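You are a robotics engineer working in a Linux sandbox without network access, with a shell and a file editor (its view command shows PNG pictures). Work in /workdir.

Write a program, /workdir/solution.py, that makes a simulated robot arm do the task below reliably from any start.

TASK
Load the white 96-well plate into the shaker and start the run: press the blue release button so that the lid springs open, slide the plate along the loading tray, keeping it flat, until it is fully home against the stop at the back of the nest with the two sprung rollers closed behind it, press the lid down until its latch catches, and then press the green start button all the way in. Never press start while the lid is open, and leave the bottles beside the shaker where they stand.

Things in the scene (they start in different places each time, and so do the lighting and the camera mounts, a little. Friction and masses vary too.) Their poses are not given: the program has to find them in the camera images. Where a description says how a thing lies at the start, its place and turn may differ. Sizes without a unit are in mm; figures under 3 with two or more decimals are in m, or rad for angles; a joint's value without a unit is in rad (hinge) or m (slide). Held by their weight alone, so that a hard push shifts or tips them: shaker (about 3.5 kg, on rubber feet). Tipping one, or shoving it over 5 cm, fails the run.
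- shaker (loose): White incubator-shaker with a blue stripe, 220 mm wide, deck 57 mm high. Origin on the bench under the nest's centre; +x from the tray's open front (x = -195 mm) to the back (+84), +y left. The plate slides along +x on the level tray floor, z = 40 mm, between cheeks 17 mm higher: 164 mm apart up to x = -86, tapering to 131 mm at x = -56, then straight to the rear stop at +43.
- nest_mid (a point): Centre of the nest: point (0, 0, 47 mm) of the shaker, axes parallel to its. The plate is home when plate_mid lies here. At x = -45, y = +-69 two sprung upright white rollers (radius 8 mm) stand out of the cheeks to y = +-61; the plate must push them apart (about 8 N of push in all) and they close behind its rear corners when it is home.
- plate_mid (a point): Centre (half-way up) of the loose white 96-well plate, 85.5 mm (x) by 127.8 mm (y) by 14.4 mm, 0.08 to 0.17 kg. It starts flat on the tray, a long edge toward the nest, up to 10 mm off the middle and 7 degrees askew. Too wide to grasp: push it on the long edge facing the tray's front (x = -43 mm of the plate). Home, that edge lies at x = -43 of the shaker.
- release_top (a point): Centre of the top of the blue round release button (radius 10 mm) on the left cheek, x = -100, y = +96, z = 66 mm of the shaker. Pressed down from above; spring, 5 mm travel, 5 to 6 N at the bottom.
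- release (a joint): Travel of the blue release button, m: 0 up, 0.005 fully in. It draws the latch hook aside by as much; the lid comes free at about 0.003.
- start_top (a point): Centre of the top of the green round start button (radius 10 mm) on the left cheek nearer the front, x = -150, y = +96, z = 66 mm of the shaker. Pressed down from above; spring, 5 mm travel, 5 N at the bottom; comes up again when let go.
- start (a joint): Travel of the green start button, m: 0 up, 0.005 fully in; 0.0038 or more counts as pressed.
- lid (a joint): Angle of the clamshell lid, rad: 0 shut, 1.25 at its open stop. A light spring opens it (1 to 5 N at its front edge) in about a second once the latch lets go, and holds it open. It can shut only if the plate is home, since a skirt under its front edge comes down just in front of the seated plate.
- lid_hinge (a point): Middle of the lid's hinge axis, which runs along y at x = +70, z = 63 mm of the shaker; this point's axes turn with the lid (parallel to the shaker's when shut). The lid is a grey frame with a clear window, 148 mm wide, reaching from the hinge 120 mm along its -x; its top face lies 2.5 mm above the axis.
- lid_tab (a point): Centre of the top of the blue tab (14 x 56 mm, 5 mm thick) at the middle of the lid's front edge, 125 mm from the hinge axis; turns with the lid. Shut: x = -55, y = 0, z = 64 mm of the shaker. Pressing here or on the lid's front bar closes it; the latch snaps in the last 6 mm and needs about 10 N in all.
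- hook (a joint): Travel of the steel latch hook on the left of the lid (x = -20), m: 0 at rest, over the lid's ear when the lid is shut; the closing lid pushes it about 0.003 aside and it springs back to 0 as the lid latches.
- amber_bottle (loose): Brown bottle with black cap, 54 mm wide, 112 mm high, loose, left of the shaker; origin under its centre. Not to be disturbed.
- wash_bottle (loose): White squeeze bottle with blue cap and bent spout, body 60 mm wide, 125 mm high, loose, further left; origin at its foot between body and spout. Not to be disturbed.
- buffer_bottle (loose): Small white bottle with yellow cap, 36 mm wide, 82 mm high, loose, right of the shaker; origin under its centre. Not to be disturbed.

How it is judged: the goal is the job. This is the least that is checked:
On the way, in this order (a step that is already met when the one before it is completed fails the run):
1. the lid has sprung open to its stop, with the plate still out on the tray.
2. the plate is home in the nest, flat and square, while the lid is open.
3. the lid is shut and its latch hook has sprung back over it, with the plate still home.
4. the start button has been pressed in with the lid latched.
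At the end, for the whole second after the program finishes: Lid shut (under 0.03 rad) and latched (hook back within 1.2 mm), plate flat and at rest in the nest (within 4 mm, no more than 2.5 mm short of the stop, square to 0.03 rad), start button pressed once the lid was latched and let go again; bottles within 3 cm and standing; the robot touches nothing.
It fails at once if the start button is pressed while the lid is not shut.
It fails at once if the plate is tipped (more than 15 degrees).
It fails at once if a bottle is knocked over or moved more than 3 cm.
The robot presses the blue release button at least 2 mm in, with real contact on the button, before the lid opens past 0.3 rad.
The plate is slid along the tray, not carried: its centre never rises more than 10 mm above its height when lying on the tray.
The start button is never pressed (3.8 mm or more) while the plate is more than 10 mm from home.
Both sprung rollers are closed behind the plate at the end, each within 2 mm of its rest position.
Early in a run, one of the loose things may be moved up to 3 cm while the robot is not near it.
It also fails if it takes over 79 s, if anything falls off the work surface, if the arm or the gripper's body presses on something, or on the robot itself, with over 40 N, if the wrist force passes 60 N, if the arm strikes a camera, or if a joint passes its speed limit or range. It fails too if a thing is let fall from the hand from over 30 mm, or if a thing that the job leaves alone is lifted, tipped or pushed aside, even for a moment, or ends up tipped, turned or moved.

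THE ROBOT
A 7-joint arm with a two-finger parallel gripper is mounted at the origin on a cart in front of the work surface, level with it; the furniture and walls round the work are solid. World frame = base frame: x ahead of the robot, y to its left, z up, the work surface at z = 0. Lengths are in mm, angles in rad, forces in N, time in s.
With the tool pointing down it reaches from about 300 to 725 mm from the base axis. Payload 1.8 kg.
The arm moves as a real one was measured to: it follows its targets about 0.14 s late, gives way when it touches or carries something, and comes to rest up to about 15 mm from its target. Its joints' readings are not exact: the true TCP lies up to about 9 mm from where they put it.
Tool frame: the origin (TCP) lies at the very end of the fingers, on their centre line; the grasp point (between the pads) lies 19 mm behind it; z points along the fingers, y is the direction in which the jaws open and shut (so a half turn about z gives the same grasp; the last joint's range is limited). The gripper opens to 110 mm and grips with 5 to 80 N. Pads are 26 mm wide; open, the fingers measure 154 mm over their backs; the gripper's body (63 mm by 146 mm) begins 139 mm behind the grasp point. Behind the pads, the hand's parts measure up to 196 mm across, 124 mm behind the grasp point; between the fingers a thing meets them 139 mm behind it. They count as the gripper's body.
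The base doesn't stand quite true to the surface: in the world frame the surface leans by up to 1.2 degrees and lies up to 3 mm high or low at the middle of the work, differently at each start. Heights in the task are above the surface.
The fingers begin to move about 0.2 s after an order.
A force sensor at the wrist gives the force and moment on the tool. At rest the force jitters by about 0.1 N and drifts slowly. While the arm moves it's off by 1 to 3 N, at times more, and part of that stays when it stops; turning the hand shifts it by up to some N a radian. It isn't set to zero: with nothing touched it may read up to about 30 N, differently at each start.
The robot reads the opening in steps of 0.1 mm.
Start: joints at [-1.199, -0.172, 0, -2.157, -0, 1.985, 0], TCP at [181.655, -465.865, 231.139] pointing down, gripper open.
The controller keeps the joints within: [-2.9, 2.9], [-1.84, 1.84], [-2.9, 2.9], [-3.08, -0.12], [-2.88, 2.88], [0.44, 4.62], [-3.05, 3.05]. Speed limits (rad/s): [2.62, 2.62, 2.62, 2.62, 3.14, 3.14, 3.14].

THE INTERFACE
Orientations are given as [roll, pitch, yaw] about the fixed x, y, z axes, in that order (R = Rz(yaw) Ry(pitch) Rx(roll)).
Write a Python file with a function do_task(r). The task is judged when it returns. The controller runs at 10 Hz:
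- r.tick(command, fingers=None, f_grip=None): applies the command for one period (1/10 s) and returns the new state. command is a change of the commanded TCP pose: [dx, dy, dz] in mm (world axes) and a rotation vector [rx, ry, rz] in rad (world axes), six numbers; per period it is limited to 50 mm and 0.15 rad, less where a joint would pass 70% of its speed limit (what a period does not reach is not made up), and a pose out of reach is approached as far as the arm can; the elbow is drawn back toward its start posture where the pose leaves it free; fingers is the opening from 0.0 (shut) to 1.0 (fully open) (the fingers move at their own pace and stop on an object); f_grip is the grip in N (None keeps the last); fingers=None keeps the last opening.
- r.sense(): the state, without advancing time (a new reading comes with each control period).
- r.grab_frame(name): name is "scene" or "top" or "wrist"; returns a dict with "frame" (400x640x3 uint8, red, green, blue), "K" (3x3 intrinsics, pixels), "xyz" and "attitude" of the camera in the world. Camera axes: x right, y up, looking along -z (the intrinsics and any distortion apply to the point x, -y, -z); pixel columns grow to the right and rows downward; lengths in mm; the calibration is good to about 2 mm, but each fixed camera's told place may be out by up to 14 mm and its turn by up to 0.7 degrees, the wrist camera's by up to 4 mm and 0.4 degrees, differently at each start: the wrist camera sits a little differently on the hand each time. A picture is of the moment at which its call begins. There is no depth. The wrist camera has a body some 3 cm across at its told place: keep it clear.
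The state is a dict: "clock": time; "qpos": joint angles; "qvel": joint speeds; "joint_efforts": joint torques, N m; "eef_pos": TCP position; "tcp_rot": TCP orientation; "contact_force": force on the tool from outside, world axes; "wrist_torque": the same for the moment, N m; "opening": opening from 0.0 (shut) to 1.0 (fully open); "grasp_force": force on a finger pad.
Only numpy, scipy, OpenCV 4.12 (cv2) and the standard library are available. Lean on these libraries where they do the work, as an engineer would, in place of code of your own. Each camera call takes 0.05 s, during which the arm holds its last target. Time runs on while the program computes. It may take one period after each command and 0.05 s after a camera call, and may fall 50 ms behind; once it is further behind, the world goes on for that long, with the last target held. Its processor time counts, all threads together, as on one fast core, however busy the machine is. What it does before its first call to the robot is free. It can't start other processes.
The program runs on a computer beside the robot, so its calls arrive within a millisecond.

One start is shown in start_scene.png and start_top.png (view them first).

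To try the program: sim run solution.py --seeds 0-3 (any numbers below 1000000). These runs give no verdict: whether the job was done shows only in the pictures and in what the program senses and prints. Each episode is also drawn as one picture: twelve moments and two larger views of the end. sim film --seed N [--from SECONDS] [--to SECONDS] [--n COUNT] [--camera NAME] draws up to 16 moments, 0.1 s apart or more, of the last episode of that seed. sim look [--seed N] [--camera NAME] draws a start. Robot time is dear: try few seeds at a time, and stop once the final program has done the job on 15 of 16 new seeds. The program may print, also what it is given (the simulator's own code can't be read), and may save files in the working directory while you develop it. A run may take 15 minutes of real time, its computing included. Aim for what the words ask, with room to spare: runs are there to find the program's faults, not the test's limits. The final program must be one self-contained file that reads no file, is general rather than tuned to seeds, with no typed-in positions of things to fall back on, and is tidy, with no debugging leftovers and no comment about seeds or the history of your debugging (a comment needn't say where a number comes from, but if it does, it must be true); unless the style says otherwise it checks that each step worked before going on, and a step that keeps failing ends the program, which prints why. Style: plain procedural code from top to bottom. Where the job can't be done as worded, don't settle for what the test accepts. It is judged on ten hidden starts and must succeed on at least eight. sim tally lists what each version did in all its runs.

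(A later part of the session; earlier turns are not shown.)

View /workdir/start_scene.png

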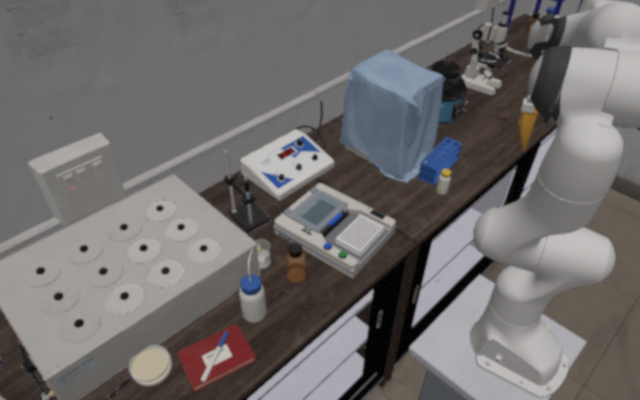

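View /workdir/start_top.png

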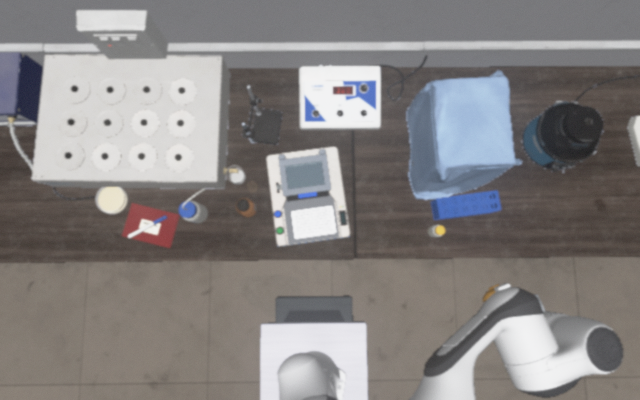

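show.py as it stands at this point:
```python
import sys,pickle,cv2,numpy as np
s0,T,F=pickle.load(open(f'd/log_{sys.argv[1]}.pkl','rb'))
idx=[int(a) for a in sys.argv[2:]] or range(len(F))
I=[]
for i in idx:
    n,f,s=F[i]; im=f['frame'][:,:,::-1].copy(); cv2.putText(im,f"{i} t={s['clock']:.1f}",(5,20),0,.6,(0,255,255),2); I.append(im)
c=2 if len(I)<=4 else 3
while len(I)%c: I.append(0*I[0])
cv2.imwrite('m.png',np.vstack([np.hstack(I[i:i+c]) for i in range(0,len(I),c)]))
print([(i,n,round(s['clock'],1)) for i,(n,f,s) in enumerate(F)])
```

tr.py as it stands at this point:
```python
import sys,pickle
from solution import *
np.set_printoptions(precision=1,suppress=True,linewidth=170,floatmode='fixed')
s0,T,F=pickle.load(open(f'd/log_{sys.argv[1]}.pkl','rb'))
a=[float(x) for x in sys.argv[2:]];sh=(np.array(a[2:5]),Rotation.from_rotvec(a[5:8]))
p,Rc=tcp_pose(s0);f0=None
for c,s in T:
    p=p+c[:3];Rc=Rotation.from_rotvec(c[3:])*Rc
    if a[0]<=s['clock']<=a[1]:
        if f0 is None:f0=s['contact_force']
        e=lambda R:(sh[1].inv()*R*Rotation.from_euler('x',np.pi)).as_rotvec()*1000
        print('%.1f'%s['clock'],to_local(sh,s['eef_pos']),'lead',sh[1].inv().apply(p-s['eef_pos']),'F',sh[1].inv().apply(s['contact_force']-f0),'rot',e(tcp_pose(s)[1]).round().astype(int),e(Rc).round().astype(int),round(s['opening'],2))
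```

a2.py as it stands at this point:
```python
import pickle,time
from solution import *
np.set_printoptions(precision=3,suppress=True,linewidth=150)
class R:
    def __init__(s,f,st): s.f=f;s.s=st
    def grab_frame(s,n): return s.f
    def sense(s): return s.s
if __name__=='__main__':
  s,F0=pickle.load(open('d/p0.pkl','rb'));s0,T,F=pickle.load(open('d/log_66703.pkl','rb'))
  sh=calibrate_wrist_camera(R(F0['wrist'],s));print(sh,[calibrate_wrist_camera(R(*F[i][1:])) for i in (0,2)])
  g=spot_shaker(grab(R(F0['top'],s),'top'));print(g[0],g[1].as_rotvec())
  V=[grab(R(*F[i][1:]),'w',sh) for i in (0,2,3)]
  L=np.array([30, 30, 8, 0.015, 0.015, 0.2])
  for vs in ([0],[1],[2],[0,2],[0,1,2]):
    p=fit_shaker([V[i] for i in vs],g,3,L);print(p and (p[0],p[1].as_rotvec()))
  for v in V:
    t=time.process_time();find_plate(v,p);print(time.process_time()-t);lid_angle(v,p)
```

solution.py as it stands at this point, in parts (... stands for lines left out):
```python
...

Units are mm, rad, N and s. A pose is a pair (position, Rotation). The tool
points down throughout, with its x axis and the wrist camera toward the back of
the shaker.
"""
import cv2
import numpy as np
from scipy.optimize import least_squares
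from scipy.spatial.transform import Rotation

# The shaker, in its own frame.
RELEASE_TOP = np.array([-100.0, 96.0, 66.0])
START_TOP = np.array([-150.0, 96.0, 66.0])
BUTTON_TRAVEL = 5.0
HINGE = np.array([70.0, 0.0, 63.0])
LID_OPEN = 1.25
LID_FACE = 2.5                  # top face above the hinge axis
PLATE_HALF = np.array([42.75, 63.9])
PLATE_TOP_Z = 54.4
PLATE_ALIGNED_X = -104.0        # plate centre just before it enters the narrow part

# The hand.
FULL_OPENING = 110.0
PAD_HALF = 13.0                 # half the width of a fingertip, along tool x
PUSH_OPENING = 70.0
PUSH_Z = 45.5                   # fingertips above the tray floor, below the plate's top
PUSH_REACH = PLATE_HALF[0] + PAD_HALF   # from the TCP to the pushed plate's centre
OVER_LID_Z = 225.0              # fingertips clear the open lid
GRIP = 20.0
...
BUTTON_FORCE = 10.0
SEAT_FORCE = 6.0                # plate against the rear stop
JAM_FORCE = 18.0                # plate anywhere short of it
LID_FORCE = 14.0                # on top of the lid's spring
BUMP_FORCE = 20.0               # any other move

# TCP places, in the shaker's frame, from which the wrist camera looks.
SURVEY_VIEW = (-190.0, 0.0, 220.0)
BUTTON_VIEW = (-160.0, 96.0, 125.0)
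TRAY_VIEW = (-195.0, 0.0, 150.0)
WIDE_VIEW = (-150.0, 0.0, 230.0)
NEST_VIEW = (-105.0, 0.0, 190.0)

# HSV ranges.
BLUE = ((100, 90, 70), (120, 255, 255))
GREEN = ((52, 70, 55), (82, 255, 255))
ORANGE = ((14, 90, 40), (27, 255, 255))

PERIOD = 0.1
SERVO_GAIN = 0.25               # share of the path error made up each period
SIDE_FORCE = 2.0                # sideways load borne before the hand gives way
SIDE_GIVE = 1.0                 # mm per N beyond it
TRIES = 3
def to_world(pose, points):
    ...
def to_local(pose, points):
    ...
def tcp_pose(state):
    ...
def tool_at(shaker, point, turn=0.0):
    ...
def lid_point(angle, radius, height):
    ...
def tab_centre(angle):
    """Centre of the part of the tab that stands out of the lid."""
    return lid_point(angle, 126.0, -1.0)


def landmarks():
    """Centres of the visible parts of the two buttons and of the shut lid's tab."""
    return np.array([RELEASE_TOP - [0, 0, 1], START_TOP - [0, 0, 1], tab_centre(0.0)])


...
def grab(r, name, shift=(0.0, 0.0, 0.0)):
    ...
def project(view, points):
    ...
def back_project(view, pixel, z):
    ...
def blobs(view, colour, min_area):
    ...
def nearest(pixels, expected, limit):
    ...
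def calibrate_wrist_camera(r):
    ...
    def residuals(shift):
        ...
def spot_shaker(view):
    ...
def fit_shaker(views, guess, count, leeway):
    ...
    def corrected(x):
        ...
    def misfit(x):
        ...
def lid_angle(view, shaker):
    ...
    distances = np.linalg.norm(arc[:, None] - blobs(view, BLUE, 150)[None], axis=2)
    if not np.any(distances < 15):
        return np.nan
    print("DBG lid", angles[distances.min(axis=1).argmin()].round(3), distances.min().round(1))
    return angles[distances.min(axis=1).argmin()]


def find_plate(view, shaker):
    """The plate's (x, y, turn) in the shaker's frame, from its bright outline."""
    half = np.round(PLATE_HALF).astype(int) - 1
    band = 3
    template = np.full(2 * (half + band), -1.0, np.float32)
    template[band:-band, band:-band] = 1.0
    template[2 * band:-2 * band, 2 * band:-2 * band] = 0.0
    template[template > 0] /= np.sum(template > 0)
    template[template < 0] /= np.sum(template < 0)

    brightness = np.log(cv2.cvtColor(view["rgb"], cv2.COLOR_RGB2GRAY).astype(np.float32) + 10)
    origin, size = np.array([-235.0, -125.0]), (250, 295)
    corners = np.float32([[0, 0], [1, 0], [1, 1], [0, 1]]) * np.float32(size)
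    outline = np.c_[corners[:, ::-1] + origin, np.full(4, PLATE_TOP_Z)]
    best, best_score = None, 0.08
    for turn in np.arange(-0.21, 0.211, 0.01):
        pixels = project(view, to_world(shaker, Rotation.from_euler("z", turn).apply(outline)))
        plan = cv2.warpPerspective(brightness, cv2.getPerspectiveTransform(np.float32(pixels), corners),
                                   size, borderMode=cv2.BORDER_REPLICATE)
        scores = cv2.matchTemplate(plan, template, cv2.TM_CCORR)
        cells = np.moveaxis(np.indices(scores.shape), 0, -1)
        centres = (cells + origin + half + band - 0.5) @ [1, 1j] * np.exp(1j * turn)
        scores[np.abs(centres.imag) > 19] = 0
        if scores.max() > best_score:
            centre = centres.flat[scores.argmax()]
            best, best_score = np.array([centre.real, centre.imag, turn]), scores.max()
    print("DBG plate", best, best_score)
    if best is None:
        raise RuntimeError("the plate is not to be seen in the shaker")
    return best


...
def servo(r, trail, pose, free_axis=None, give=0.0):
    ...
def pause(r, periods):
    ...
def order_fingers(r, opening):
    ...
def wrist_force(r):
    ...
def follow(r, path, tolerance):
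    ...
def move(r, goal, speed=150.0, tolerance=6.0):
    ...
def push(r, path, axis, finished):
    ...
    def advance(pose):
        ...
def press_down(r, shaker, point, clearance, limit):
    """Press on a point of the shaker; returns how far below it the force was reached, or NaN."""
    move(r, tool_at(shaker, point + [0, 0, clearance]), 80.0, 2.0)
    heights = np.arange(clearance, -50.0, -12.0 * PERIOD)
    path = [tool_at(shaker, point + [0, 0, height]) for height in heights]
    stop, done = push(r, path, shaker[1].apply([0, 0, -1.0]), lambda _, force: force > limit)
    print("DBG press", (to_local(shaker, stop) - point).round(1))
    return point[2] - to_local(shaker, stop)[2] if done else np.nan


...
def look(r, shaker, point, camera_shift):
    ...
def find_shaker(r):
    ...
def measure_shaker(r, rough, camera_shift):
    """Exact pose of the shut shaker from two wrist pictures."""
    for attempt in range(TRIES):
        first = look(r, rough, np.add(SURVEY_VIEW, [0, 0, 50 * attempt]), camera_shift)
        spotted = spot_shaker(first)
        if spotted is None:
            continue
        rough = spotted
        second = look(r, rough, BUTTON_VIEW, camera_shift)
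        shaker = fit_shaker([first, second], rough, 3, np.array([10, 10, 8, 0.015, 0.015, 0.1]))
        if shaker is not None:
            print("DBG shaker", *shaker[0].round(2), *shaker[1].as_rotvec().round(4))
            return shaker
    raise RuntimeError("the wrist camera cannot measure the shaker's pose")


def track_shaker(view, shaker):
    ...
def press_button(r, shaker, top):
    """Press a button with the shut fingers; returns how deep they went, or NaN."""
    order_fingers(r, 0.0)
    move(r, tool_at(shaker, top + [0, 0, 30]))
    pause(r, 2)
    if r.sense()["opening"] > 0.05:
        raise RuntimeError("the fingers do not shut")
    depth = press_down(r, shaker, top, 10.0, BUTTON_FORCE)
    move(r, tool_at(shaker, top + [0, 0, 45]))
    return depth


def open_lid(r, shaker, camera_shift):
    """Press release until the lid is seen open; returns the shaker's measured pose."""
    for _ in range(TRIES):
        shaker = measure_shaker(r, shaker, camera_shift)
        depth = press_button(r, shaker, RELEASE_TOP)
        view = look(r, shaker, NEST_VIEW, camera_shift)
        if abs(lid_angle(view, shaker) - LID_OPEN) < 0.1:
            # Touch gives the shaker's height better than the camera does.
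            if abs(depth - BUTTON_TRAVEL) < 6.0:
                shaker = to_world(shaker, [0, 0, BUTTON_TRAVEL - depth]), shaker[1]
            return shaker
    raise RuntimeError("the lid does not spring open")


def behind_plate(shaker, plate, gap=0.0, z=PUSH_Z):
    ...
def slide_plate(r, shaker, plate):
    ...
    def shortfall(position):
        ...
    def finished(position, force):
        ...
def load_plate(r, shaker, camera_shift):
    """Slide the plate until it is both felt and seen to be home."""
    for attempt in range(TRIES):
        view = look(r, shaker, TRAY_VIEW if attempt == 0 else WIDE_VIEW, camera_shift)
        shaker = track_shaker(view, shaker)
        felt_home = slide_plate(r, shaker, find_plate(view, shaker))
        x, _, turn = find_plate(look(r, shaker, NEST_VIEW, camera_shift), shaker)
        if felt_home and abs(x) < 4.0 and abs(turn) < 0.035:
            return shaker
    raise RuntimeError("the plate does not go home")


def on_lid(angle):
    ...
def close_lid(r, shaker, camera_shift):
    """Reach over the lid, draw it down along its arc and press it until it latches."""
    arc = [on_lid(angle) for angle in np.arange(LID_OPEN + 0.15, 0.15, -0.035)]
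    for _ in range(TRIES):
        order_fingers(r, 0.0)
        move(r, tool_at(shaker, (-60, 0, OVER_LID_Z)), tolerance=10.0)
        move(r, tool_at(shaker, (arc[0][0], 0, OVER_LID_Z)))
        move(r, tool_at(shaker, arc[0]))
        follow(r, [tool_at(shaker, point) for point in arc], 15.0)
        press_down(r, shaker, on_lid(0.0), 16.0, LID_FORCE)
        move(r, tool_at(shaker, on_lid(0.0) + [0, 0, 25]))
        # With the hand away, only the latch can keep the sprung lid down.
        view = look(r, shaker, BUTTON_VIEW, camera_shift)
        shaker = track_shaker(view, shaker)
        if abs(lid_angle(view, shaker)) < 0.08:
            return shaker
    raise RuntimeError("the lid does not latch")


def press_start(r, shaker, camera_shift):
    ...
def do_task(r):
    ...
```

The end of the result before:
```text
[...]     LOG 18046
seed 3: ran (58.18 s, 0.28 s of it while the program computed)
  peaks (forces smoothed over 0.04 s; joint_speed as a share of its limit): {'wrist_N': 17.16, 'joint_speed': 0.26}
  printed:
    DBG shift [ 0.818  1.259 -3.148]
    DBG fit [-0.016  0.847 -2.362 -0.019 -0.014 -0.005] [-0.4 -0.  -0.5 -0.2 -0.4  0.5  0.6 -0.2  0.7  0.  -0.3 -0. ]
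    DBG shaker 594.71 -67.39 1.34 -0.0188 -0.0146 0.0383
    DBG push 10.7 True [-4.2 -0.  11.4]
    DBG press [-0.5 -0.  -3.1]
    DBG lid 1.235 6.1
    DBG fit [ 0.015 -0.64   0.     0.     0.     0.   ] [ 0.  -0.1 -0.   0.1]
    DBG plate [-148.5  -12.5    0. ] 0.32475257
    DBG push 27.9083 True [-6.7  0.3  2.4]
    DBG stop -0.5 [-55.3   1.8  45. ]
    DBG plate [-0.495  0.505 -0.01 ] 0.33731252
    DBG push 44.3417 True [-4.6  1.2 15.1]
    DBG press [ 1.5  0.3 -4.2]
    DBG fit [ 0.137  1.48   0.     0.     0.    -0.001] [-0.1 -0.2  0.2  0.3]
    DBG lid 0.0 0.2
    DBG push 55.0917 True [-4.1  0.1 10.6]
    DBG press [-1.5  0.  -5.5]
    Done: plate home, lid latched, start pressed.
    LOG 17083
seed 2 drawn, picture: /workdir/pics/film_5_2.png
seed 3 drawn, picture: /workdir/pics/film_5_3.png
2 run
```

```bash
cd /workdir; python3 show.py 18046 2 4 5 6 7 3; cp m.png m2.png; python3 tr.py 18046 35 47 622.01 -95.53 3.28 -0.0141 -0.0091 0.0262 | awk 'NR%2==0'
```

View /workdir/m2.png

View /workdir/pics/film_5_2.png

```text
[(0, 'wrist', 0.1), (1, 'top', 0.1), (2, 'wrist', 4.0), (3, 'wrist', 5.7), (4, 'wrist', 14.2), (5, 'wrist', 16.1), (6, 'wrist', 32.2), (7, 'wrist', 48.1)]
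35.2 [ 72.7  -0.6 192.9] lead [ -4.8   2.4 -14.0] F [ 0.8 -0.4 -0.4] rot [2 5 1] [  4   0 -17] 0.0
35.4 [ 69.5   0.4 172.9] lead [-4.0  1.1  1.8] F [-0.1  1.1 -0.3] rot [3 8 1] [  3  -2 -17] 0.0
35.6 [ 68.7   0.4 166.9] lead [-11.8   0.5   7.9] F [0.6 0.4 0.1] rot [3 6 0] [  1  -6 -17] 0.0
35.8 [ 63.5  -0.5 167.4] lead [-16.4   0.9   8.6] F [ 1.3 -0.5 -0.2] rot [ 1  2 -2] [  0  -9 -17] 0.0
36.0 [ 53.7  -0.8 170.1] lead [-16.9   1.2   5.3] F [ 0.4  0.0 -0.1] rot [-1  0 -4] [  0  -9 -16] 0.0
36.2 [ 44.3  -0.6 169.9] lead [-16.2   1.1   2.4] F [1.3 1.0 0.3] rot [-2 -2 -5] [  1  -9 -14] 0.0
36.4 [ 36.1  -0.6 166.3] lead [-15.8   1.0   1.8] F [1.3 0.1 1.1] rot [-3 -3 -7] [  2  -8 -12] 0.0
36.6 [ 28.0  -0.4 162.0] lead [-14.8   0.8   1.8] F [1.0 1.1 1.0] rot [-3  0 -8] [ 3 -7 -8] 0.0
36.8 [ 20.9  -0.4 157.8] lead [-14.0   0.6   1.7] F [0.7 0.4 0.9] rot [ -3   1 -10] [ 5 -7 -4] 0.0
37.0 [ 14.4  -0.3 153.3] lead [-13.6   0.3   1.5] F [1.0 0.9 1.1] rot [ -4   2 -10] [ 6 -8  1] 0.0
37.2 [  8.4  -0.3 148.5] lead [-13.3   0.1   1.3] F [ 1.7 -0.0  0.5] rot [-4  2 -6] [ 8 -8  6] 0.0
37.4 [  2.6  -0.3 143.3] lead [-13.0  -0.1   1.2] F [1.3 1.6 1.6] rot [-4  2 -1] [10 -9  8] 0.0
37.6 [ -2.8  -0.6 137.6] lead [-12.7   0.1   1.0] F [1.1 0.7 1.0] rot [-4  1  1] [ 12 -10   8] 0.0
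37.8 [ -7.9  -0.8 131.7] lead [-12.5   0.2   0.9] F [1.8 0.6 0.6] rot [-3  1  2] [ 14 -11   7] 0.0
38.0 [-12.6  -0.9 125.4] lead [-12.2   0.3   0.7] F [1.4 0.7 2.4] rot [-1  0  1] [ 15 -11   7] 0.0
38.2 [-16.8  -0.8 118.9] lead [-12.0   0.4   0.4] F [1.7 1.1 0.8] rot [ 0 -1  1] [ 16 -11   6] 0.0
38.4 [-20.7  -0.7 111.9] lead [-11.7   0.3   0.1] F [1.8 1.0 1.8] rot [ 0 -1  0] [ 16 -10   6] 0.0
38.6 [-24.1  -0.7 104.8] lead [-11.3   0.2  -0.2] F [1.6 1.1 1.0] rot [ 0 -1  0] [ 16 -10   5] 0.0
38.8 [-27.4  -0.7  97.9] lead [-10.4   0.3  -1.2] F [1.1 0.8 0.5] rot [ 0 -1  0] [16 -9  5] 0.0
39.0 [-30.6  -0.7  91.6] lead [-8.0  0.3  0.7] F [ 1.7 -0.1  0.9] rot [ 0 -2  0] [16 -8  5] 0.0
39.2 [-32.3  -0.6  89.0] lead [-6.7  0.2  0.9] F [1.4 0.3 1.0] rot [ 0 -1  0] [15 -8  5] 0.0
39.4 [-32.8  -0.5  87.5] lead [-6.8  0.0 -1.2] F [ 1.6 -0.1  1.4] rot [ 0 -2  0] [15 -7  5] 0.0
39.6 [-34.0  -0.4  85.6] lead [-5.3 -0.2 -0.4] F [1.3 0.3 0.9] rot [ 0 -1  0] [15 -7  6] 0.0
39.8 [-34.3  -0.4  85.1] lead [-4.3 -0.3 -0.8] F [1.2 0.2 1.2] rot [ 1 -1  0] [15 -6  6] 0.0
40.0 [-34.3  -0.4  85.1] lead [-3.6 -0.5 -1.7] F [1.3 0.1 1.4] rot [ 1 -1  0] [15 -6  6] 0.0
40.2 [-34.3  -0.4  85.1] lead [-2.8 -0.6 -2.5] F [ 1.4 -0.0  1.3] rot [ 1 -1  0] [14 -5  6] 0.0
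40.4 [-34.3  -0.4  85.1] lead [-2.1 -0.8 -3.4] F [1.2 0.1 1.2] rot [ 0 -1  0] [14 -5  6] 0.0
40.6 [-34.3  -0.4  84.9] lead [-1.4 -0.9 -4.0] F [ 1.2 -0.1  1.2] rot [ 1 -1  0] [14 -4  6] 0.0
40.8 [-34.4  -0.4  83.9] lead [-0.9 -1.0 -3.4] F [1.2 0.6 1.4] rot [1 0 0] [14 -4  6] 0.0
41.0 [-34.5  -0.3  83.4] lead [-0.4 -1.2 -2.8] F [1.2 0.2 1.2] rot [1 1 0] [14 -4  6] 0.0
41.2 [-34.5  -0.4  82.9] lead [ 0.3 -1.3 -4.7] F [0.9 0.5 1.6] rot [1 1 0] [13 -5  6] 0.0
41.4 [-34.5  -0.3  80.9] lead [ 1.2 -1.6 -5.1] F [0.3 0.3 2.3] rot [1 2 0] [13 -5  7] 0.0
41.6 [-34.5  -0.3  80.3] lead [ 2.0 -1.7 -6.9] F [ 0.0 -0.0  3.5] rot [1 2 0] [12 -6  7] 0.0
41.8 [-34.3  -0.4  79.4] lead [ 2.6 -1.9 -8.4] F [-0.5  0.5  4.1] rot [1 2 0] [12 -7  7] 0.0
42.0 [-34.4  -0.3  77.8] lead [ 3.3 -2.0 -9.2] F [-1.0  0.5  5.0] rot [1 3 0] [11 -8  7] 0.0
42.2 [-34.4  -0.3  76.6] lead [  3.8  -2.1 -10.4] F [-1.5  0.3  5.7] rot [1 4 0] [ 11 -10   7] 0.0
42.4 [-32.8  -0.5  71.0] lead [ 2.4 -2.0 -7.3] F [-0.1 -0.0  3.2] rot [1 1 0] [ 10 -11   7] 0.0
42.6 [-32.9  -0.4  66.6] lead [ 2.5 -2.2 -5.3] F [0.2 0.5 1.5] rot [1 3 0] [ 10 -12   7] 0.0
42.8 [-32.4  -0.5  65.1] lead [ 1.9 -2.3 -6.1] F [-1.4  0.6  4.6] rot [1 1 0] [  9 -13   7] 0.0
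43.0 [-32.4  -0.5  64.8] lead [ 1.4 -2.3 -8.3] F [-1.5  0.2  5.8] rot [1 1 0] [  9 -13   7] 0.0
43.2 [-32.4  -0.5  64.4] lead [  0.7  -2.3 -10.2] F [-2.1  0.5  7.9] rot [1 0 0] [  9 -14   7] 0.0
43.4 [-32.4  -0.5  64.0] lead [ -0.3  -2.3 -12.2] F [-2.3  0.7  9.2] rot [ 1 -1  0] [  8 -13   7] 0.0
43.6 [-32.4  -0.5  63.6] lead [ -1.3  -2.1 -14.2] F [-2.6  0.7 11.1] rot [ 0 -2  0] [  8 -13   7] 0.0
43.8 [-32.4  -0.5  63.2] lead [ -2.5  -2.0 -16.3] F [-2.7  0.8 12.9] rot [ 0 -2  0] [  8 -12   7] 0.0
44.0 [-32.4  -0.5  62.9] lead [ -3.7  -1.9 -18.3] F [-2.9  0.8 14.2] rot [ 0 -3  0] [  8 -11   7] 0.0
44.2 [-32.4  -0.5  62.5] lead [ -5.1  -1.8 -20.4] F [-3.1  0.8 15.8] rot [ 0 -4  0] [ 8 -9  7] 0.0
44.4 [-32.4  -0.5  62.4] lead [ -5.1  -1.8 -20.3] F [-3.3  0.9 16.3] rot [ 0 -4  0] [ 8 -9  7] 0.0
44.6 [-32.4  -0.5  62.5] lead [ -5.9  -1.7 -17.4] F [-3.7  0.8 15.5] rot [ 0 -4  0] [ 8 -8  7] 0.0
44.8 [-32.5  -0.5  63.3] lead [ -7.4  -1.5 -12.1] F [-2.1  0.9 12.5] rot [ 0 -5  0] [ 8 -6  7] 0.0
45.0 [-32.4  -0.5  63.9] lead [-8.4 -1.4 -6.7] F [-2.2  0.7  9.5] rot [ 0 -6  0] [ 8 -3  7] 0.0
45.2 [-32.6  -0.5  64.6] lead [-8.9 -1.4 -1.5] F [-0.6  0.8  6.4] rot [ 0 -6  0] [8 0 7] 0.0
45.4 [-32.8  -0.5  65.4] lead [-8.9 -1.5  3.8] F [0.6 0.6 3.5] rot [ 0 -6  0] [8 3 7] 0.0
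45.6 [-33.4  -0.4  66.3] lead [-8.3 -1.7 12.3] F [ 1.8 -0.3  1.1] rot [ 0 -4  0] [8 5 7] 0.0
45.8 [-37.5   0.2  72.8] lead [-3.4 -2.6 21.4] F [-0.1  0.6 -0.8] rot [2 6 0] [8 7 7] 0.0
46.0 [-36.6  -0.2  87.2] lead [-1.9 -2.6 13.0] F [0.7 0.2 0.4] rot [ 1  5 -1] [7 3 7] 0.0
46.2 [-34.6  -0.7  94.0] lead [-3.0 -2.2  7.1] F [ 0.7 -0.3  0.9] rot [ 0 -1 -1] [7 1 7] 0.0
46.4 [-34.9  -0.6  94.0] lead [-9.6  3.0  8.9] F [ 0.8  0.1 -0.2] rot [ 1  0 -1] [7 1 7] 0.24
46.6 [-39.0   2.8  95.2] lead [-24.3  14.2  12.7] F [ 0.9 -1.0 -1.6] rot [2 3 3] [6 1 7] 0.93
46.8 [-57.8  17.8 100.3] lead [-33.6  20.5  15.0] F [-0.3 -0.4  0.1] rot [ 6 10 16] [ 5 -2  4] 1.0
47.0 [-87.2  42.0 110.0] lead [-34.1  18.8  12.9] F [ 1.8 -0.7  0.3] rot [ 7 15 15] [ 2 -8 -5] 1.0
```

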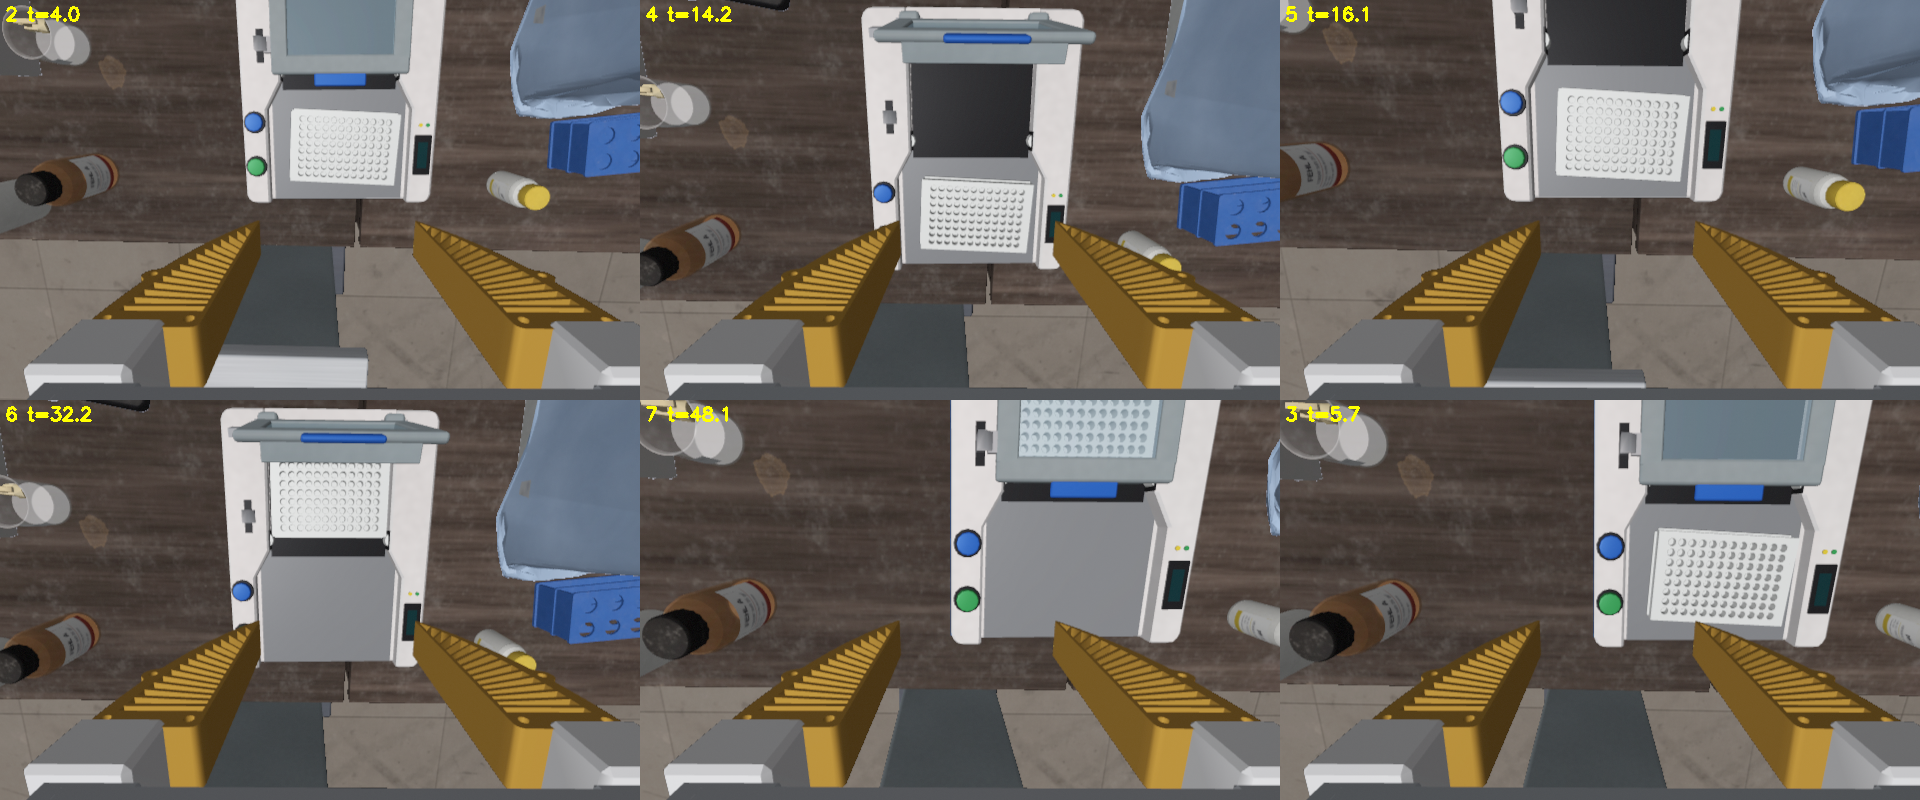

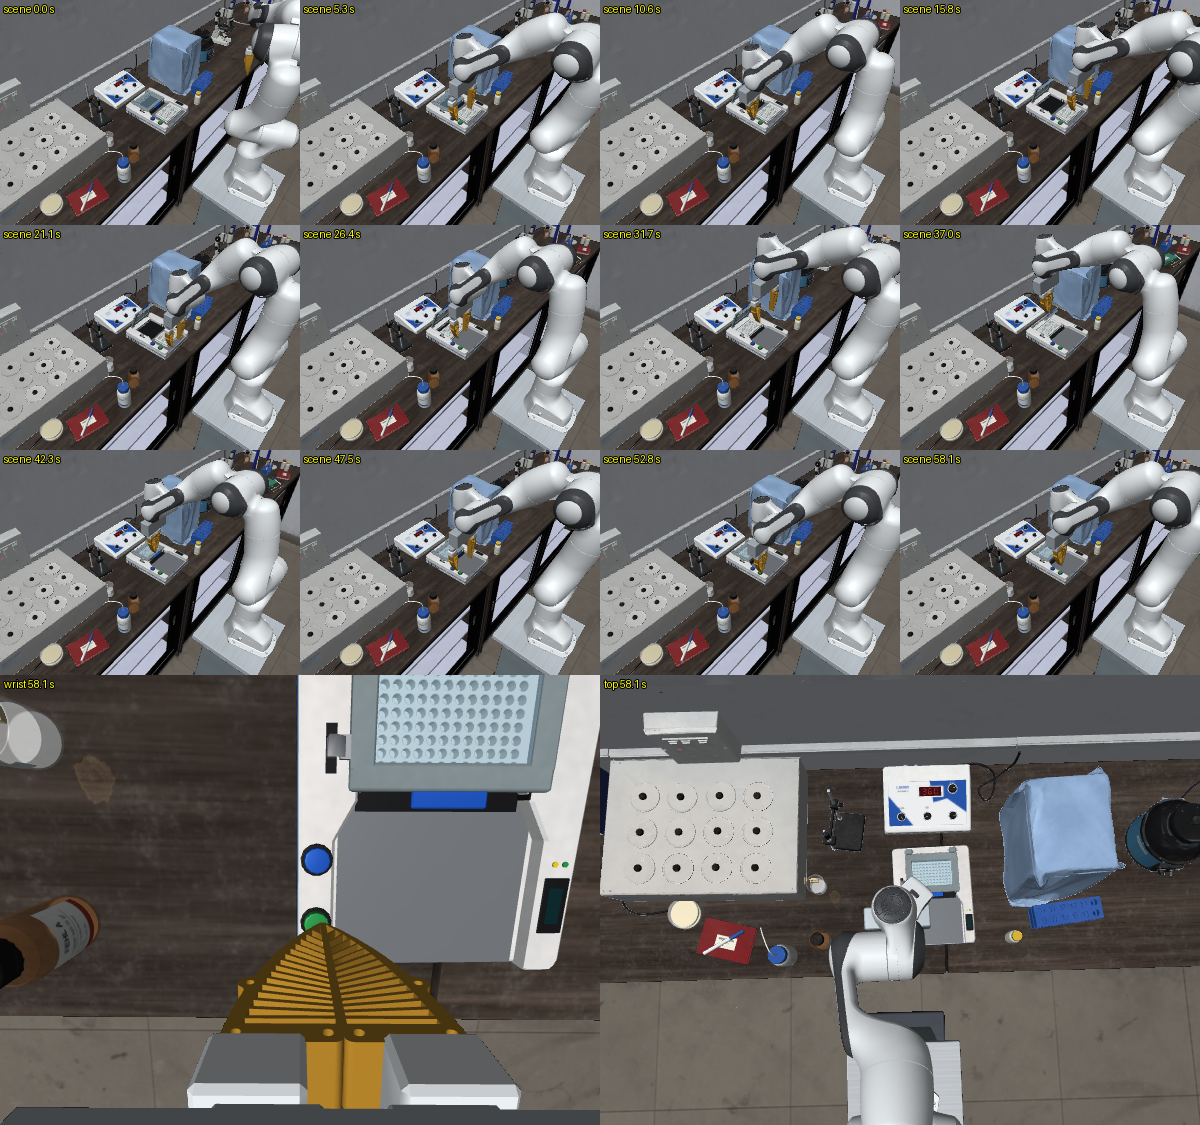

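```bash
cd /workdir; python3 - <<'E'
s=open('solution.py').read()
s=s.replace("RELEASE_TOP - [0, 0, 1], START_TOP - [0, 0, 1]","RELEASE_TOP - [0, 0, 3], START_TOP - [0, 0, 3]").replace("lid_point(angle, 126.0, -1.0)","lid_point(angle, 126.0, -1.5)")
a=s.index("def find_plate");b=s.index('    print("DBG plate"')
s=s[:a]+'''def plan_view(view, shaker, turn):
    """Grey picture of the plane of the plate's top, 1 mm a pixel, rows along x turned by `turn`."""
    corners = np.float32([[0, 0], [1, 0], [1, 1], [0, 1]] * PLAN_SIZE)
    outline = np.c_[corners + PLAN_ORIGIN, np.full(4, PLATE_TOP_Z)]
    pixels = project(view, to_world(shaker, Rotation.from_euler("z", turn).apply(outline)))
    warp = cv2.getPerspectiveTransform(np.float32(pixels), corners)
    grey = np.float32(cv2.cvtColor(view["rgb"], cv2.COLOR_RGB2GRAY))
    return cv2.warpPerspective(grey, warp, PLAN_SIZE.tolist()).T


def find_plate(view, shaker):
    """The plate's (x, y, turn) in the shaker's frame, from its white outline."""
    half = np.round(PLATE_HALF).astype(int) - 1
    band = 3
    template = np.full(2 * (half + band), -1.0, np.float32)
    template[band:-band, band:-band] = 1.0
    template[2 * band:-2 * band, 2 * band:-2 * band] = 0.0
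    template[template > 0] /= np.sum(template > 0)
    template[template < 0] /= np.sum(template < 0)

    white = np.percentile(plan_view(view, shaker, 0.0), 85)
    best, best_score = None, 0.08
    for turn in np.arange(-0.21, 0.211, 0.01):
        # Everything darker than the grey tray counts alike, so black edges do not dominate.
        whiteness = np.float32(np.clip(plan_view(view, shaker, turn) / white, 0.65, 1.0))
        scores = cv2.matchTemplate(whiteness, template, cv2.TM_CCORR)
        cells = np.moveaxis(np.indices(scores.shape), 0, -1)
        centres = (cells + PLAN_ORIGIN + half + band - 0.5) @ [1, 1j] * np.exp(1j * turn)
        scores[np.abs(centres.imag) > TRAY_HALF_WIDTH - PLATE_HALF[1] + 1] = 0
        if scores.max() > best_score:
            centre = centres.flat[scores.argmax()]
            best, best_score = np.array([centre.real, centre.imag, turn]), scores.max()
'''+s[b:]
s=s.replace('''PLATE_HALF = np''','''TRAY_HALF_WIDTH = 82.0
PLATE_HALF = np''',1).replace('''
# The hand.''','''PLAN_ORIGIN = np.array([-235.0, -125.0])    # corner and size of the area searched for the plate
PLAN_SIZE = np.array([295, 250])

# The hand.''')
s=s.replace('''    """Press on a point of the shaker; returns how far below it the force was reached, or NaN."""
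    move(r, tool_at(shaker, point + [0, 0, clearance]), 80.0, 2.0)
''','''    """Press on a point of the shaker, starting `clearance` above it.

    Returns how far below the point the force reached the limit, or NaN.
    """
''').replace('''    depth = press_down(r, shaker, top, 10.0''','''    move(r, tool_at(shaker, top + [0, 0, 10]), 80.0, 2.0)
    depth = press_down(r, shaker, top, 10.0''').replace('''np.arange(LID_OPEN + 0.15, 0.15, -0.035)]
    for _ in''','''np.linspace(LID_OPEN + 0.15, 0.17, 36)]
    for attempt in''').replace("on_lid(0.0), 16.0, LID_FORCE)","on_lid(0.0), arc[-1][2] - on_lid(0.0)[2], LID_FORCE + 4 * attempt)")
open('solution.py','w').write(s)
E
cat > a4.py <<'E'
import sys
from a2 import *
for tag in sys.argv[1:]:
    print('==',tag);s0,T,F=pickle.load(open(f'd/log_{tag}.pkl','rb'))
    sh=calibrate_wrist_camera(R(*F[0][1:]));V=[grab(R(*f[1:]),'w',sh) for f in F]
    p=fit_shaker(V[2:4],spot_shaker(V[2]),3,np.array([10, 10, 8, 0.015, 0.015, 0.1]));print(p[0],p[1].as_rotvec())
    print('release bottom',min(to_local(p,s['eef_pos'])[2] for c,s in T if s['clock']<13))
    lid_angle(V[4],p)
    for i in (2,3,4,5,6): find_plate(V[i],p)
E
python3 a4.py 66703 18046 17083
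```

```text
== 66703
DBG fit [ 0.127 -0.091  5.825 -0.006 -0.002  0.002] [-0.4 -0.1 -0.2 -0.2 -1.   0.2  0.5 -0.1  0.6 -0.2  0.1  0.3]
[596.23  -21.235   6.883] [-0.006 -0.002  0.188]
release bottom 59.512413421455584
DBG lid 1.255 3.6
DBG plate [-136.563   -1.769   -0.02 ] 0.22565016
DBG plate [-135.503    1.21    -0.02 ] 0.19064724
DBG plate [-134.563   -1.809   -0.02 ] 0.16530144
DBG plate [-136.634   -2.403   -0.03 ] 0.21540427
DBG plate [-0.5 -0.5  0. ] 0.1217133
== 18046
DBG fit [-0.277  0.426  2.255 -0.01  -0.006 -0.   ] [-0.5  0.3 -0.5  0.1 -0.9  0.5  0.6 -0.4  0.9 -0.4 -0.   0.2]
[621.765 -95.175   3.985] [-0.01  -0.006  0.027]
release bottom 61.50304980373605
DBG lid 1.245 4.6
DBG plate [-129.963   -6.012   -0.05 ] 0.25079048
DBG plate [-129.763   -2.017   -0.05 ] 0.23354462
DBG plate [-127.915   -5.113   -0.05 ] 0.20890029
DBG plate [-129.963   -6.012   -0.05 ] 0.24335928
DBG plate [0.5 0.5 0. ] 0.17316438
== 17083
DBG fit [-0.133  0.567 -0.529 -0.015 -0.011 -0.005] [-0.3  0.  -0.5 -0.2 -0.4  0.5  0.5 -0.2  0.6 -0.  -0.2 -0. ]
[594.447 -67.022   2.038] [-0.014 -0.011  0.038]
release bottom 61.38821482513794
DBG lid 1.235 5.3
DBG plate [-139.243   -1.993   -0.09 ] 0.16638969
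DBG plate [-137.74     2.515   -0.08 ] 0.1666801
DBG plate [-136.9     -0.927   -0.07 ] 0.14342771
DBG plate [-139.153   -0.997   -0.09 ] 0.1559892
DBG plate [0.5 0.5 0. ] 0.17349267
```

```bash
cd /workdir; sed -i 's/best, best_score = None, 0.08/best, best_score = None, 0.05/' solution.py; cat solution.py wrap.py > t.py; sim run t.py --seeds 4-7
```

```text
seed 4: ran (57.03 s, 0.23 s of it while the program computed)
  peaks (forces smoothed over 0.04 s; joint_speed as a share of its limit): {'wrist_N': 17.02, 'joint_speed': 0.29}
  printed:
    DBG shift [ 0.553 -0.235  1.612]
    DBG fit [-0.182 -0.439  7.686 -0.011 -0.005  0.001] [-0.4 -0.2 -0.1 -0.4 -0.8  0.   0.4  0.1  0.7 -0.1 -0.1  0.5]
    DBG shaker 629.55 -75.13 9.38 -0.0102 -0.006 0.1931
    DBG push 10.8 True [-4.5 -0.1 11.7]
    DBG press [-0.6  0.  -5.6]
    DBG lid 1.255 2.2
    DBG fit [-0.309 -0.007  0.     0.     0.    -0.001] [-0.1  0.1  0.1 -0.1]
    DBG plate [-128.541   -2.404   -0.11 ] 0.14620139
    DBG push 28.8167 True [-6.8 -0.7  2.9]
    DBG stop -0.2 [-55.6   1.4  46.4]
    DBG plate [-0.505 -0.495 -0.01 ] 0.16131423
    DBG push 43.7833 True [-7.   0.8 15.1]
    DBG press [-1.9  0.4 -3.7]
    DBG fit [ 0.3    0.544  0.     0.     0.    -0.   ] [-0.1  0.2  0.1 -0.2]
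    DBG lid 0.01 0.8
    DBG push 54.1333 True [-3.8  0.1 10.9]
    DBG press [-1.7  0.3 -4.4]
    Done: plate home, lid latched, start pressed.
    LOG 43528
seed 5: ran (57.05 s, 0.25 s of it while the program computed)
  peaks (forces smoothed over 0.04 s; joint_speed as a share of its limit): {'wrist_N': 17.01, 'joint_speed': 0.32}
  printed:
    DBG shift [-0.706 -2.084 -0.675]
    DBG fit [-0.547  0.388  1.597 -0.005 -0.002  0.001] [-0.4  0.5 -0.4  0.2 -0.9  0.8  0.5 -0.5  0.7 -0.5  0.2 -0.2]
    DBG shaker 627.27 -117.69 2.63 -0.005 -0.0019 -0.0831
    DBG push 10.9 True [-4.2  0.5 11.3]
    DBG press [-0.6 -0.7 -4.2]
    DBG lid 1.245 4.9
    DBG fit [ 0.347 -0.328  0.     0.     0.     0.   ] [ 0.   0.1 -0.  -0.1]
    DBG plate [-148.5  -13.5    0. ] 0.12566344
    DBG push 28.5833 True [-6.3  0.6  2.3]
    DBG stop 0.1 [-55.9   1.4  45.1]
    DBG plate [-0.5  0.5  0. ] 0.15421575
    DBG push 43.6333 True [-6.9  1.4 14.8]
    DBG press [-1.8  0.3 -4.2]
    DBG fit [-0.652  0.997  0.     0.     0.    -0.001] [-0.1  0.   0.1 -0. ]
    DBG lid 0.01 0.1
    DBG push 53.9833 True [-3.2 -0.2 10.6]
    DBG press [-1.5 -0.1 -5. ]
    Done: plate home, lid latched, start pressed.
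    LOG 02544
seed 6: ran (57.51 s, 0.31 s of it while the program computed)
  peaks (forces smoothed over 0.04 s; joint_speed as a share of its limit): {'wrist_N': 17.1, 'joint_speed': 0.29}
  printed:
    DBG shift [-0.121  1.871 -4.544]
    DBG fit [-0.165 -0.465  5.835 -0.007 -0.002  0.002] [-0.3  0.1 -0.1 -0.2 -0.8  0.2  0.5 -0.1  0.5 -0.2  0.   0.3]
    DBG shaker 614.88 -74.2 7.0 -0.0068 -0.0021 -0.0432
    DBG push 10.9 True [-3.9  0.5 10.9]
    DBG press [-0.6 -0.4 -4.3]
    DBG lid 1.255 4.0
    DBG fit [ 0.052 -0.209  0.     0.     0.    -0.001] [-0.1  0.1  0.1 -0.1]
    DBG plate [-126.499    2.561   -0.04 ] 0.1544979
    DBG push 29.2417 True [-6.2 -0.1  2.4]
    DBG stop -0.4 [-55.4   0.   45.7]
    DBG plate [-0.5  0.5  0. ] 0.15599518
    DBG push 44.3583 True [-6.4  1.1 15.1]
    DBG press [-1.1 -0.3 -4. ]
    DBG fit [-0.066  0.72   0.    -0.     0.    -0.   ] [-0.   0.   0.1 -0. ]
    DBG lid 0.005 0.1
    DBG push 54.6083 True [-3.4 -0.2 10.3]
    DBG press [-1.8 -0.2 -4.4]
    Done: plate home, lid latched, start pressed.
    LOG 36695
seed 7: ran (56.58 s, 0.47 s of it while the program computed)
  peaks (forces smoothed over 0.04 s; joint_speed as a share of its limit): {'wrist_N': 16.46, 'joint_speed': 0.27}
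  printed:
    DBG shift [ 1.509  1.578 -3.14 ]
    DBG fit [ 0.192  0.223  2.625 -0.012 -0.008  0.   ] [-0.2 -0.2 -0.4 -0.5 -1.1 -0.   0.6 -0.   0.8 -0.1 -0.1  0.6]
    DBG shaker 595.49 -61.73 4.71 -0.0117 -0.0082 0.0248
    DBG push 10.7 True [-4.   0.  10.4]
    DBG press [-0.5 -0.  -2.8]
    DBG lid 1.24 6.2
    DBG fit [-0.096 -0.36   0.     0.     0.    -0.   ] [-0. -0.  0.  0.]
    DBG plate [-133.668   16.164    0.01 ] 0.14220667
    DBG push 27.7167 True [-6.9 -0.7  3.2]
    DBG stop -1.1 [-54.7   0.2  46.2]
    DBG plate [-0.5  0.5  0. ] 0.13562089
    DBG push 42.75 True [-5.2  0.7 14.7]
    DBG press [ 0.1  0.2 -4.6]
    DBG fit [ 0.42   1.082  0.    -0.     0.    -0.001] [-0.1 -0.1  0.1  0.2]
    DBG lid 0.0 0.3
    DBG push 53.3 True [-4.4  0.1 10.6]
    DBG press [-1.5  0.  -5.4]
    Done: plate home, lid latched, start pressed.
    LOG 28632
seed 4 drawn, picture: /workdir/pics/film_9_4.png
seed 5 drawn, picture: /workdir/pics/film_9_5.png
seed 6 drawn, picture: /workdir/pics/film_9_6.png
seed 7 drawn, picture: /workdir/pics/film_9_7.png
4 run
```

```bash
cd /workdir; cat > a5.py <<'E'
import sys,io,contextlib
from a2 import *
o=[]
for tag in sys.argv[1:]:
    s0,T,F=pickle.load(open(f'd/log_{tag}.pkl','rb'))
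    sh=calibrate_wrist_camera(R(*F[0][1:]));V=[grab(R(*f[1:]),'w',sh) for f in F]
    with contextlib.redirect_stdout(io.StringIO()): p=fit_shaker(V[2:4],spot_shaker(V[2]),3,np.array([10, 10, 8, 0.015, 0.015, 0.1]))
    col=[];print(tag)
    for i in (5,6):
        x,y,t=find_plate(V[i],p);im=cv2.cvtColor(np.ascontiguousarray(plan_view(V[i],p,0.)).astype(np.uint8),cv2.COLOR_GRAY2BGR)
        if i==5: print('  tray',im[165,125,0],im[45,70,0],im[45,180,0],'plate',im[100,68,0],im[100,180,0],'deck',im[110,222,0],im[165,30,0])
        for a in(-1,1):
            for b in(-1,1):
                c=(x+1j*y)+(a*42.75+1j*b*63.9)*np.exp(1j*t);cv2.circle(im,(round(c.imag+125),round(c.real+235)),2,(0,0,255),-1)
        col.append(im[::-1,::-1])
    o.append(np.vstack(col))
while len(o)>8 and len(o)%8:o.append(o[0]*0)
cv2.imwrite('m.png',np.vstack([np.hstack(o[i:i+8]) for i in range(0,len(o),8)]))
E
python3 a5.py 66703 18046 17083 43528 02544 36695 28632
```

View /workdir/m.png

```text
66703
DBG plate [-136.634   -2.403   -0.03 ] 0.21540427
  tray 142 139 135 plate 209 209 deck 218 224
DBG plate [-0.5 -0.5  0. ] 0.1217133
18046
DBG plate [-129.963   -6.012   -0.05 ] 0.24335928
  tray 143 133 147 plate 167 224 deck 219 214
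DBG plate [0.5 0.5 0. ] 0.17316438
17083
DBG plate [-139.153   -0.997   -0.09 ] 0.1559892
  tray 165 140 151 plate 217 227 deck 214 208
DBG plate [0.5 0.5 0. ] 0.17349267
43528
DBG plate [-128.541   -2.404   -0.11 ] 0.1463156
  tray 166 157 169 plate 227 227 deck 196 201
DBG plate [-0.5 -0.5  0. ] 0.15737669
02544
DBG plate [-147.648  -14.024   -0.01 ] 0.12037191
  tray 184 168 162 plate 229 230 deck 213 211
DBG plate [0.5 0.5 0. ] 0.15690884
36695
DBG plate [-126.499    2.561   -0.04 ] 0.15972412
  tray 170 155 159 plate 229 208 deck 200 201
DBG plate [-0.5 -0.5  0. ] 0.16390984
28632
DBG plate [-133.683    7.828    0.02 ] 0.16400543
  tray 167 153 166 plate 161 225 deck 206 203
DBG plate [-0.5 -0.5  0. ] 0.16820058
```

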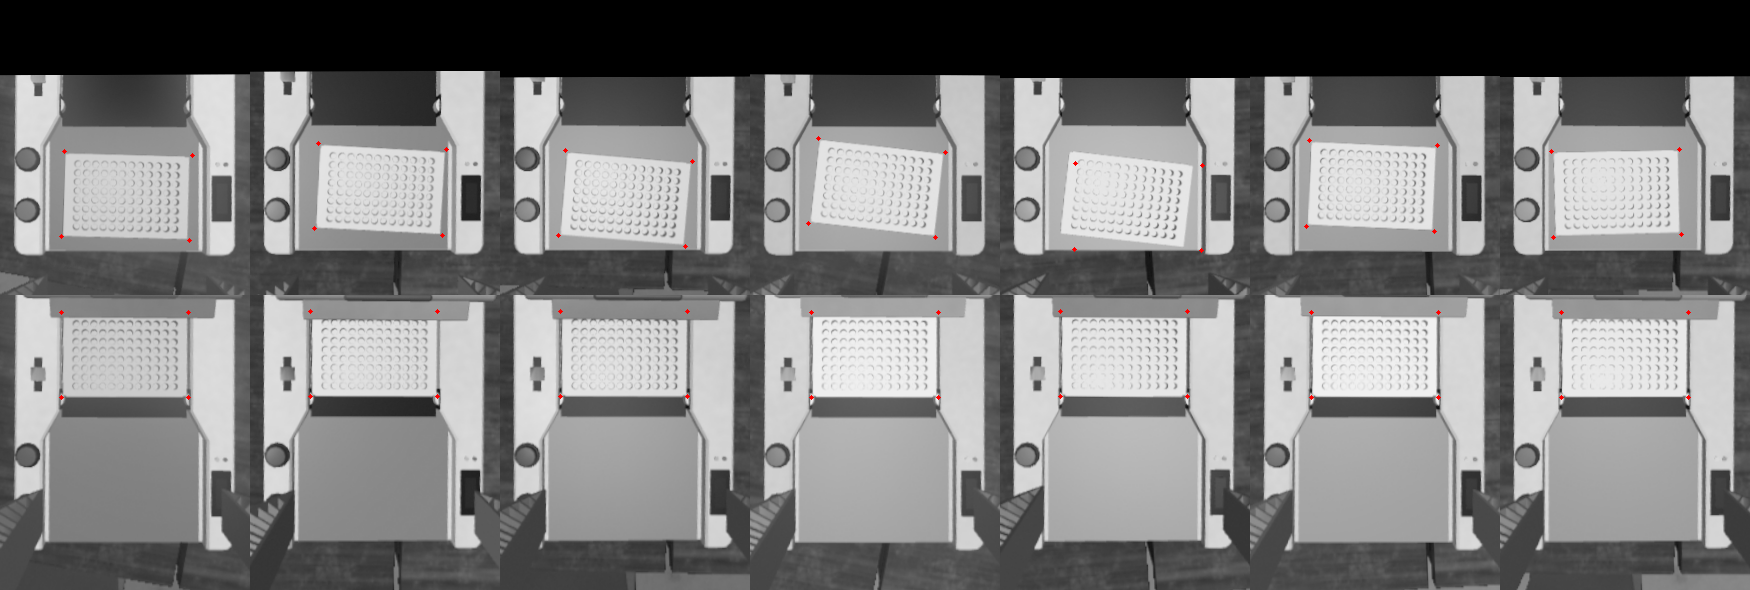

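```bash
cd /workdir; python3 - <<'E'
s=open('solution.py').read()
a=s.index("def find_plate");b=s.index('    print("DBG plate"')
s=s[:a]+'''def outline_scores(plan):
    """For each pixel as the plate's centre, the share of its outline that is brighter inside."""
    smooth = gaussian_filter(plan, 1.0)
    half = np.round(PLATE_HALF).astype(int) - 1
    scores = np.zeros(plan.shape)
    for axis in (0, 1):
        # Saturated, so that a few very strong edges cannot outweigh a complete outline.
        slope = np.gradient(smooth, axis=axis)
        edges = uniform_filter1d(slope / (np.abs(slope) + 4.0), 2 * half[1 - axis] - 5, 1 - axis)
        scores += (np.roll(edges, half[axis], axis) - np.roll(edges, -half[axis], axis)) / 4
    return scores


def find_plate(view, shaker):
    """The plate's (x, y, turn) in the shaker's frame."""
    cells = (np.moveaxis(np.indices(PLAN_SIZE), 0, -1) + PLAN_ORIGIN) @ [1, 1j]
    best, best_score = None, 0.3
    for turn in np.linspace(-0.21, 0.21, 43):
        scores = outline_scores(plan_view(view, shaker, turn))
        centres = cells * np.exp(1j * turn)
        scores[np.abs(centres.imag) > TRAY_HALF_WIDTH - PLATE_HALF[1] + 1] = 0
        scores[(centres.real < TRAY_FRONT_X) | (centres.real > 10)] = 0
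        if scores.max() > best_score:
            centre = centres.flat[scores.argmax()]
            best, best_score = np.array([centre.real, centre.imag, turn]), scores.max()
'''+s[b:]
s=s.replace("from scipy.optimize","from scipy.ndimage import gaussian_filter, uniform_filter1d\nfrom scipy.optimize").replace("TRAY_HALF_WIDTH = 82.0","TRAY_FRONT_X = -195.0\nTRAY_HALF_WIDTH = 82.0")
s=s.replace('''WIDE_VIEW = (-150.0, 0.0, 230.0)
NEST_VIEW = (-105.0, 0.0, 190.0)''','''LID_VIEW = (-105.0, 0.0, 190.0)
NEST_VIEW = (-140.0, 0.0, 225.0)''').replace('''        view = look(r, shaker, NEST_VIEW, camera_shift)
        if abs(lid''','''        view = look(r, shaker, LID_VIEW, camera_shift)
        if abs(lid''').replace('''    for attempt in range(TRIES):
        view = look(r, shaker, TRAY_VIEW if attempt == 0 else WIDE_VIEW, camera_shift)
''','''    view = look(r, shaker, TRAY_VIEW, camera_shift)
    for _ in range(TRIES):
''').replace('''        x, _, turn = find_plate(look(r, shaker, NEST_VIEW, camera_shift), shaker)
''','''        view = look(r, shaker, NEST_VIEW, camera_shift)
        x, _, turn = find_plate(view, shaker)
''')
open('solution.py','w').write(s)
t=open('a5.py').read()
t=t.replace("        if i==5: print('  tray'","""        cells = (np.moveaxis(np.indices(PLAN_SIZE), 0, -1) + PLAN_ORIGIN) @ [1, 1j]
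        print('   runner-up',max(outline_scores(plan_view(V[i],p,u))[(abs(cells*np.exp(1j*u)-x-1j*y)>4)&(abs((cells*np.exp(1j*u)).imag)<19)].max() for u in np.linspace(-.21,.21,43)).round(2))
        if 0: print('  tray'""")
open('a5.py','w').write(t)
E
python3 a5.py 66703 18046 17083 43528 02544 36695 28632
```

```text
66703
DBG plate [-137.118   -1.888   -0.03 ] 0.7922179996967316
   runner-up 0.68
DBG plate [-3. -1.  0.] 0.6131550371646881
   runner-up 0.51
18046
DBG plate [-130.606   -6.179   -0.06 ] 0.8218723833560944
   runner-up 0.68
DBG plate [-8.    0.08 -0.01] 0.6258903443813324
   runner-up 0.62
17083
DBG plate [-139.696   -1.45    -0.09 ] 0.7451977133750916
   runner-up 0.59
DBG plate [0. 0. 0.] 0.6241176128387451
   runner-up 0.61
43528
DBG plate [-128.242   -2.667   -0.12 ] 0.7883971631526947
   runner-up 0.53
DBG plate [-3.  0.  0.] 0.756860077381134
   runner-up 0.59
02544
DBG plate [-140.275   -2.223   -0.12 ] 0.7236329913139343
   runner-up 0.5
DBG plate [-3.    0.03 -0.01] 0.6894992291927338
   runner-up 0.6
36695
DBG plate [-127.041    2.352   -0.05 ] 0.7935482263565063
   runner-up 0.74
DBG plate [-3.  0.  0.] 0.7817554771900177
   runner-up 0.59
28632
DBG plate [-133.173    7.338    0.02 ] 0.7800564467906952
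   runner-up 0.64
DBG plate [-1.  0.  0.] 0.649807408452034
   runner-up 0.62
```

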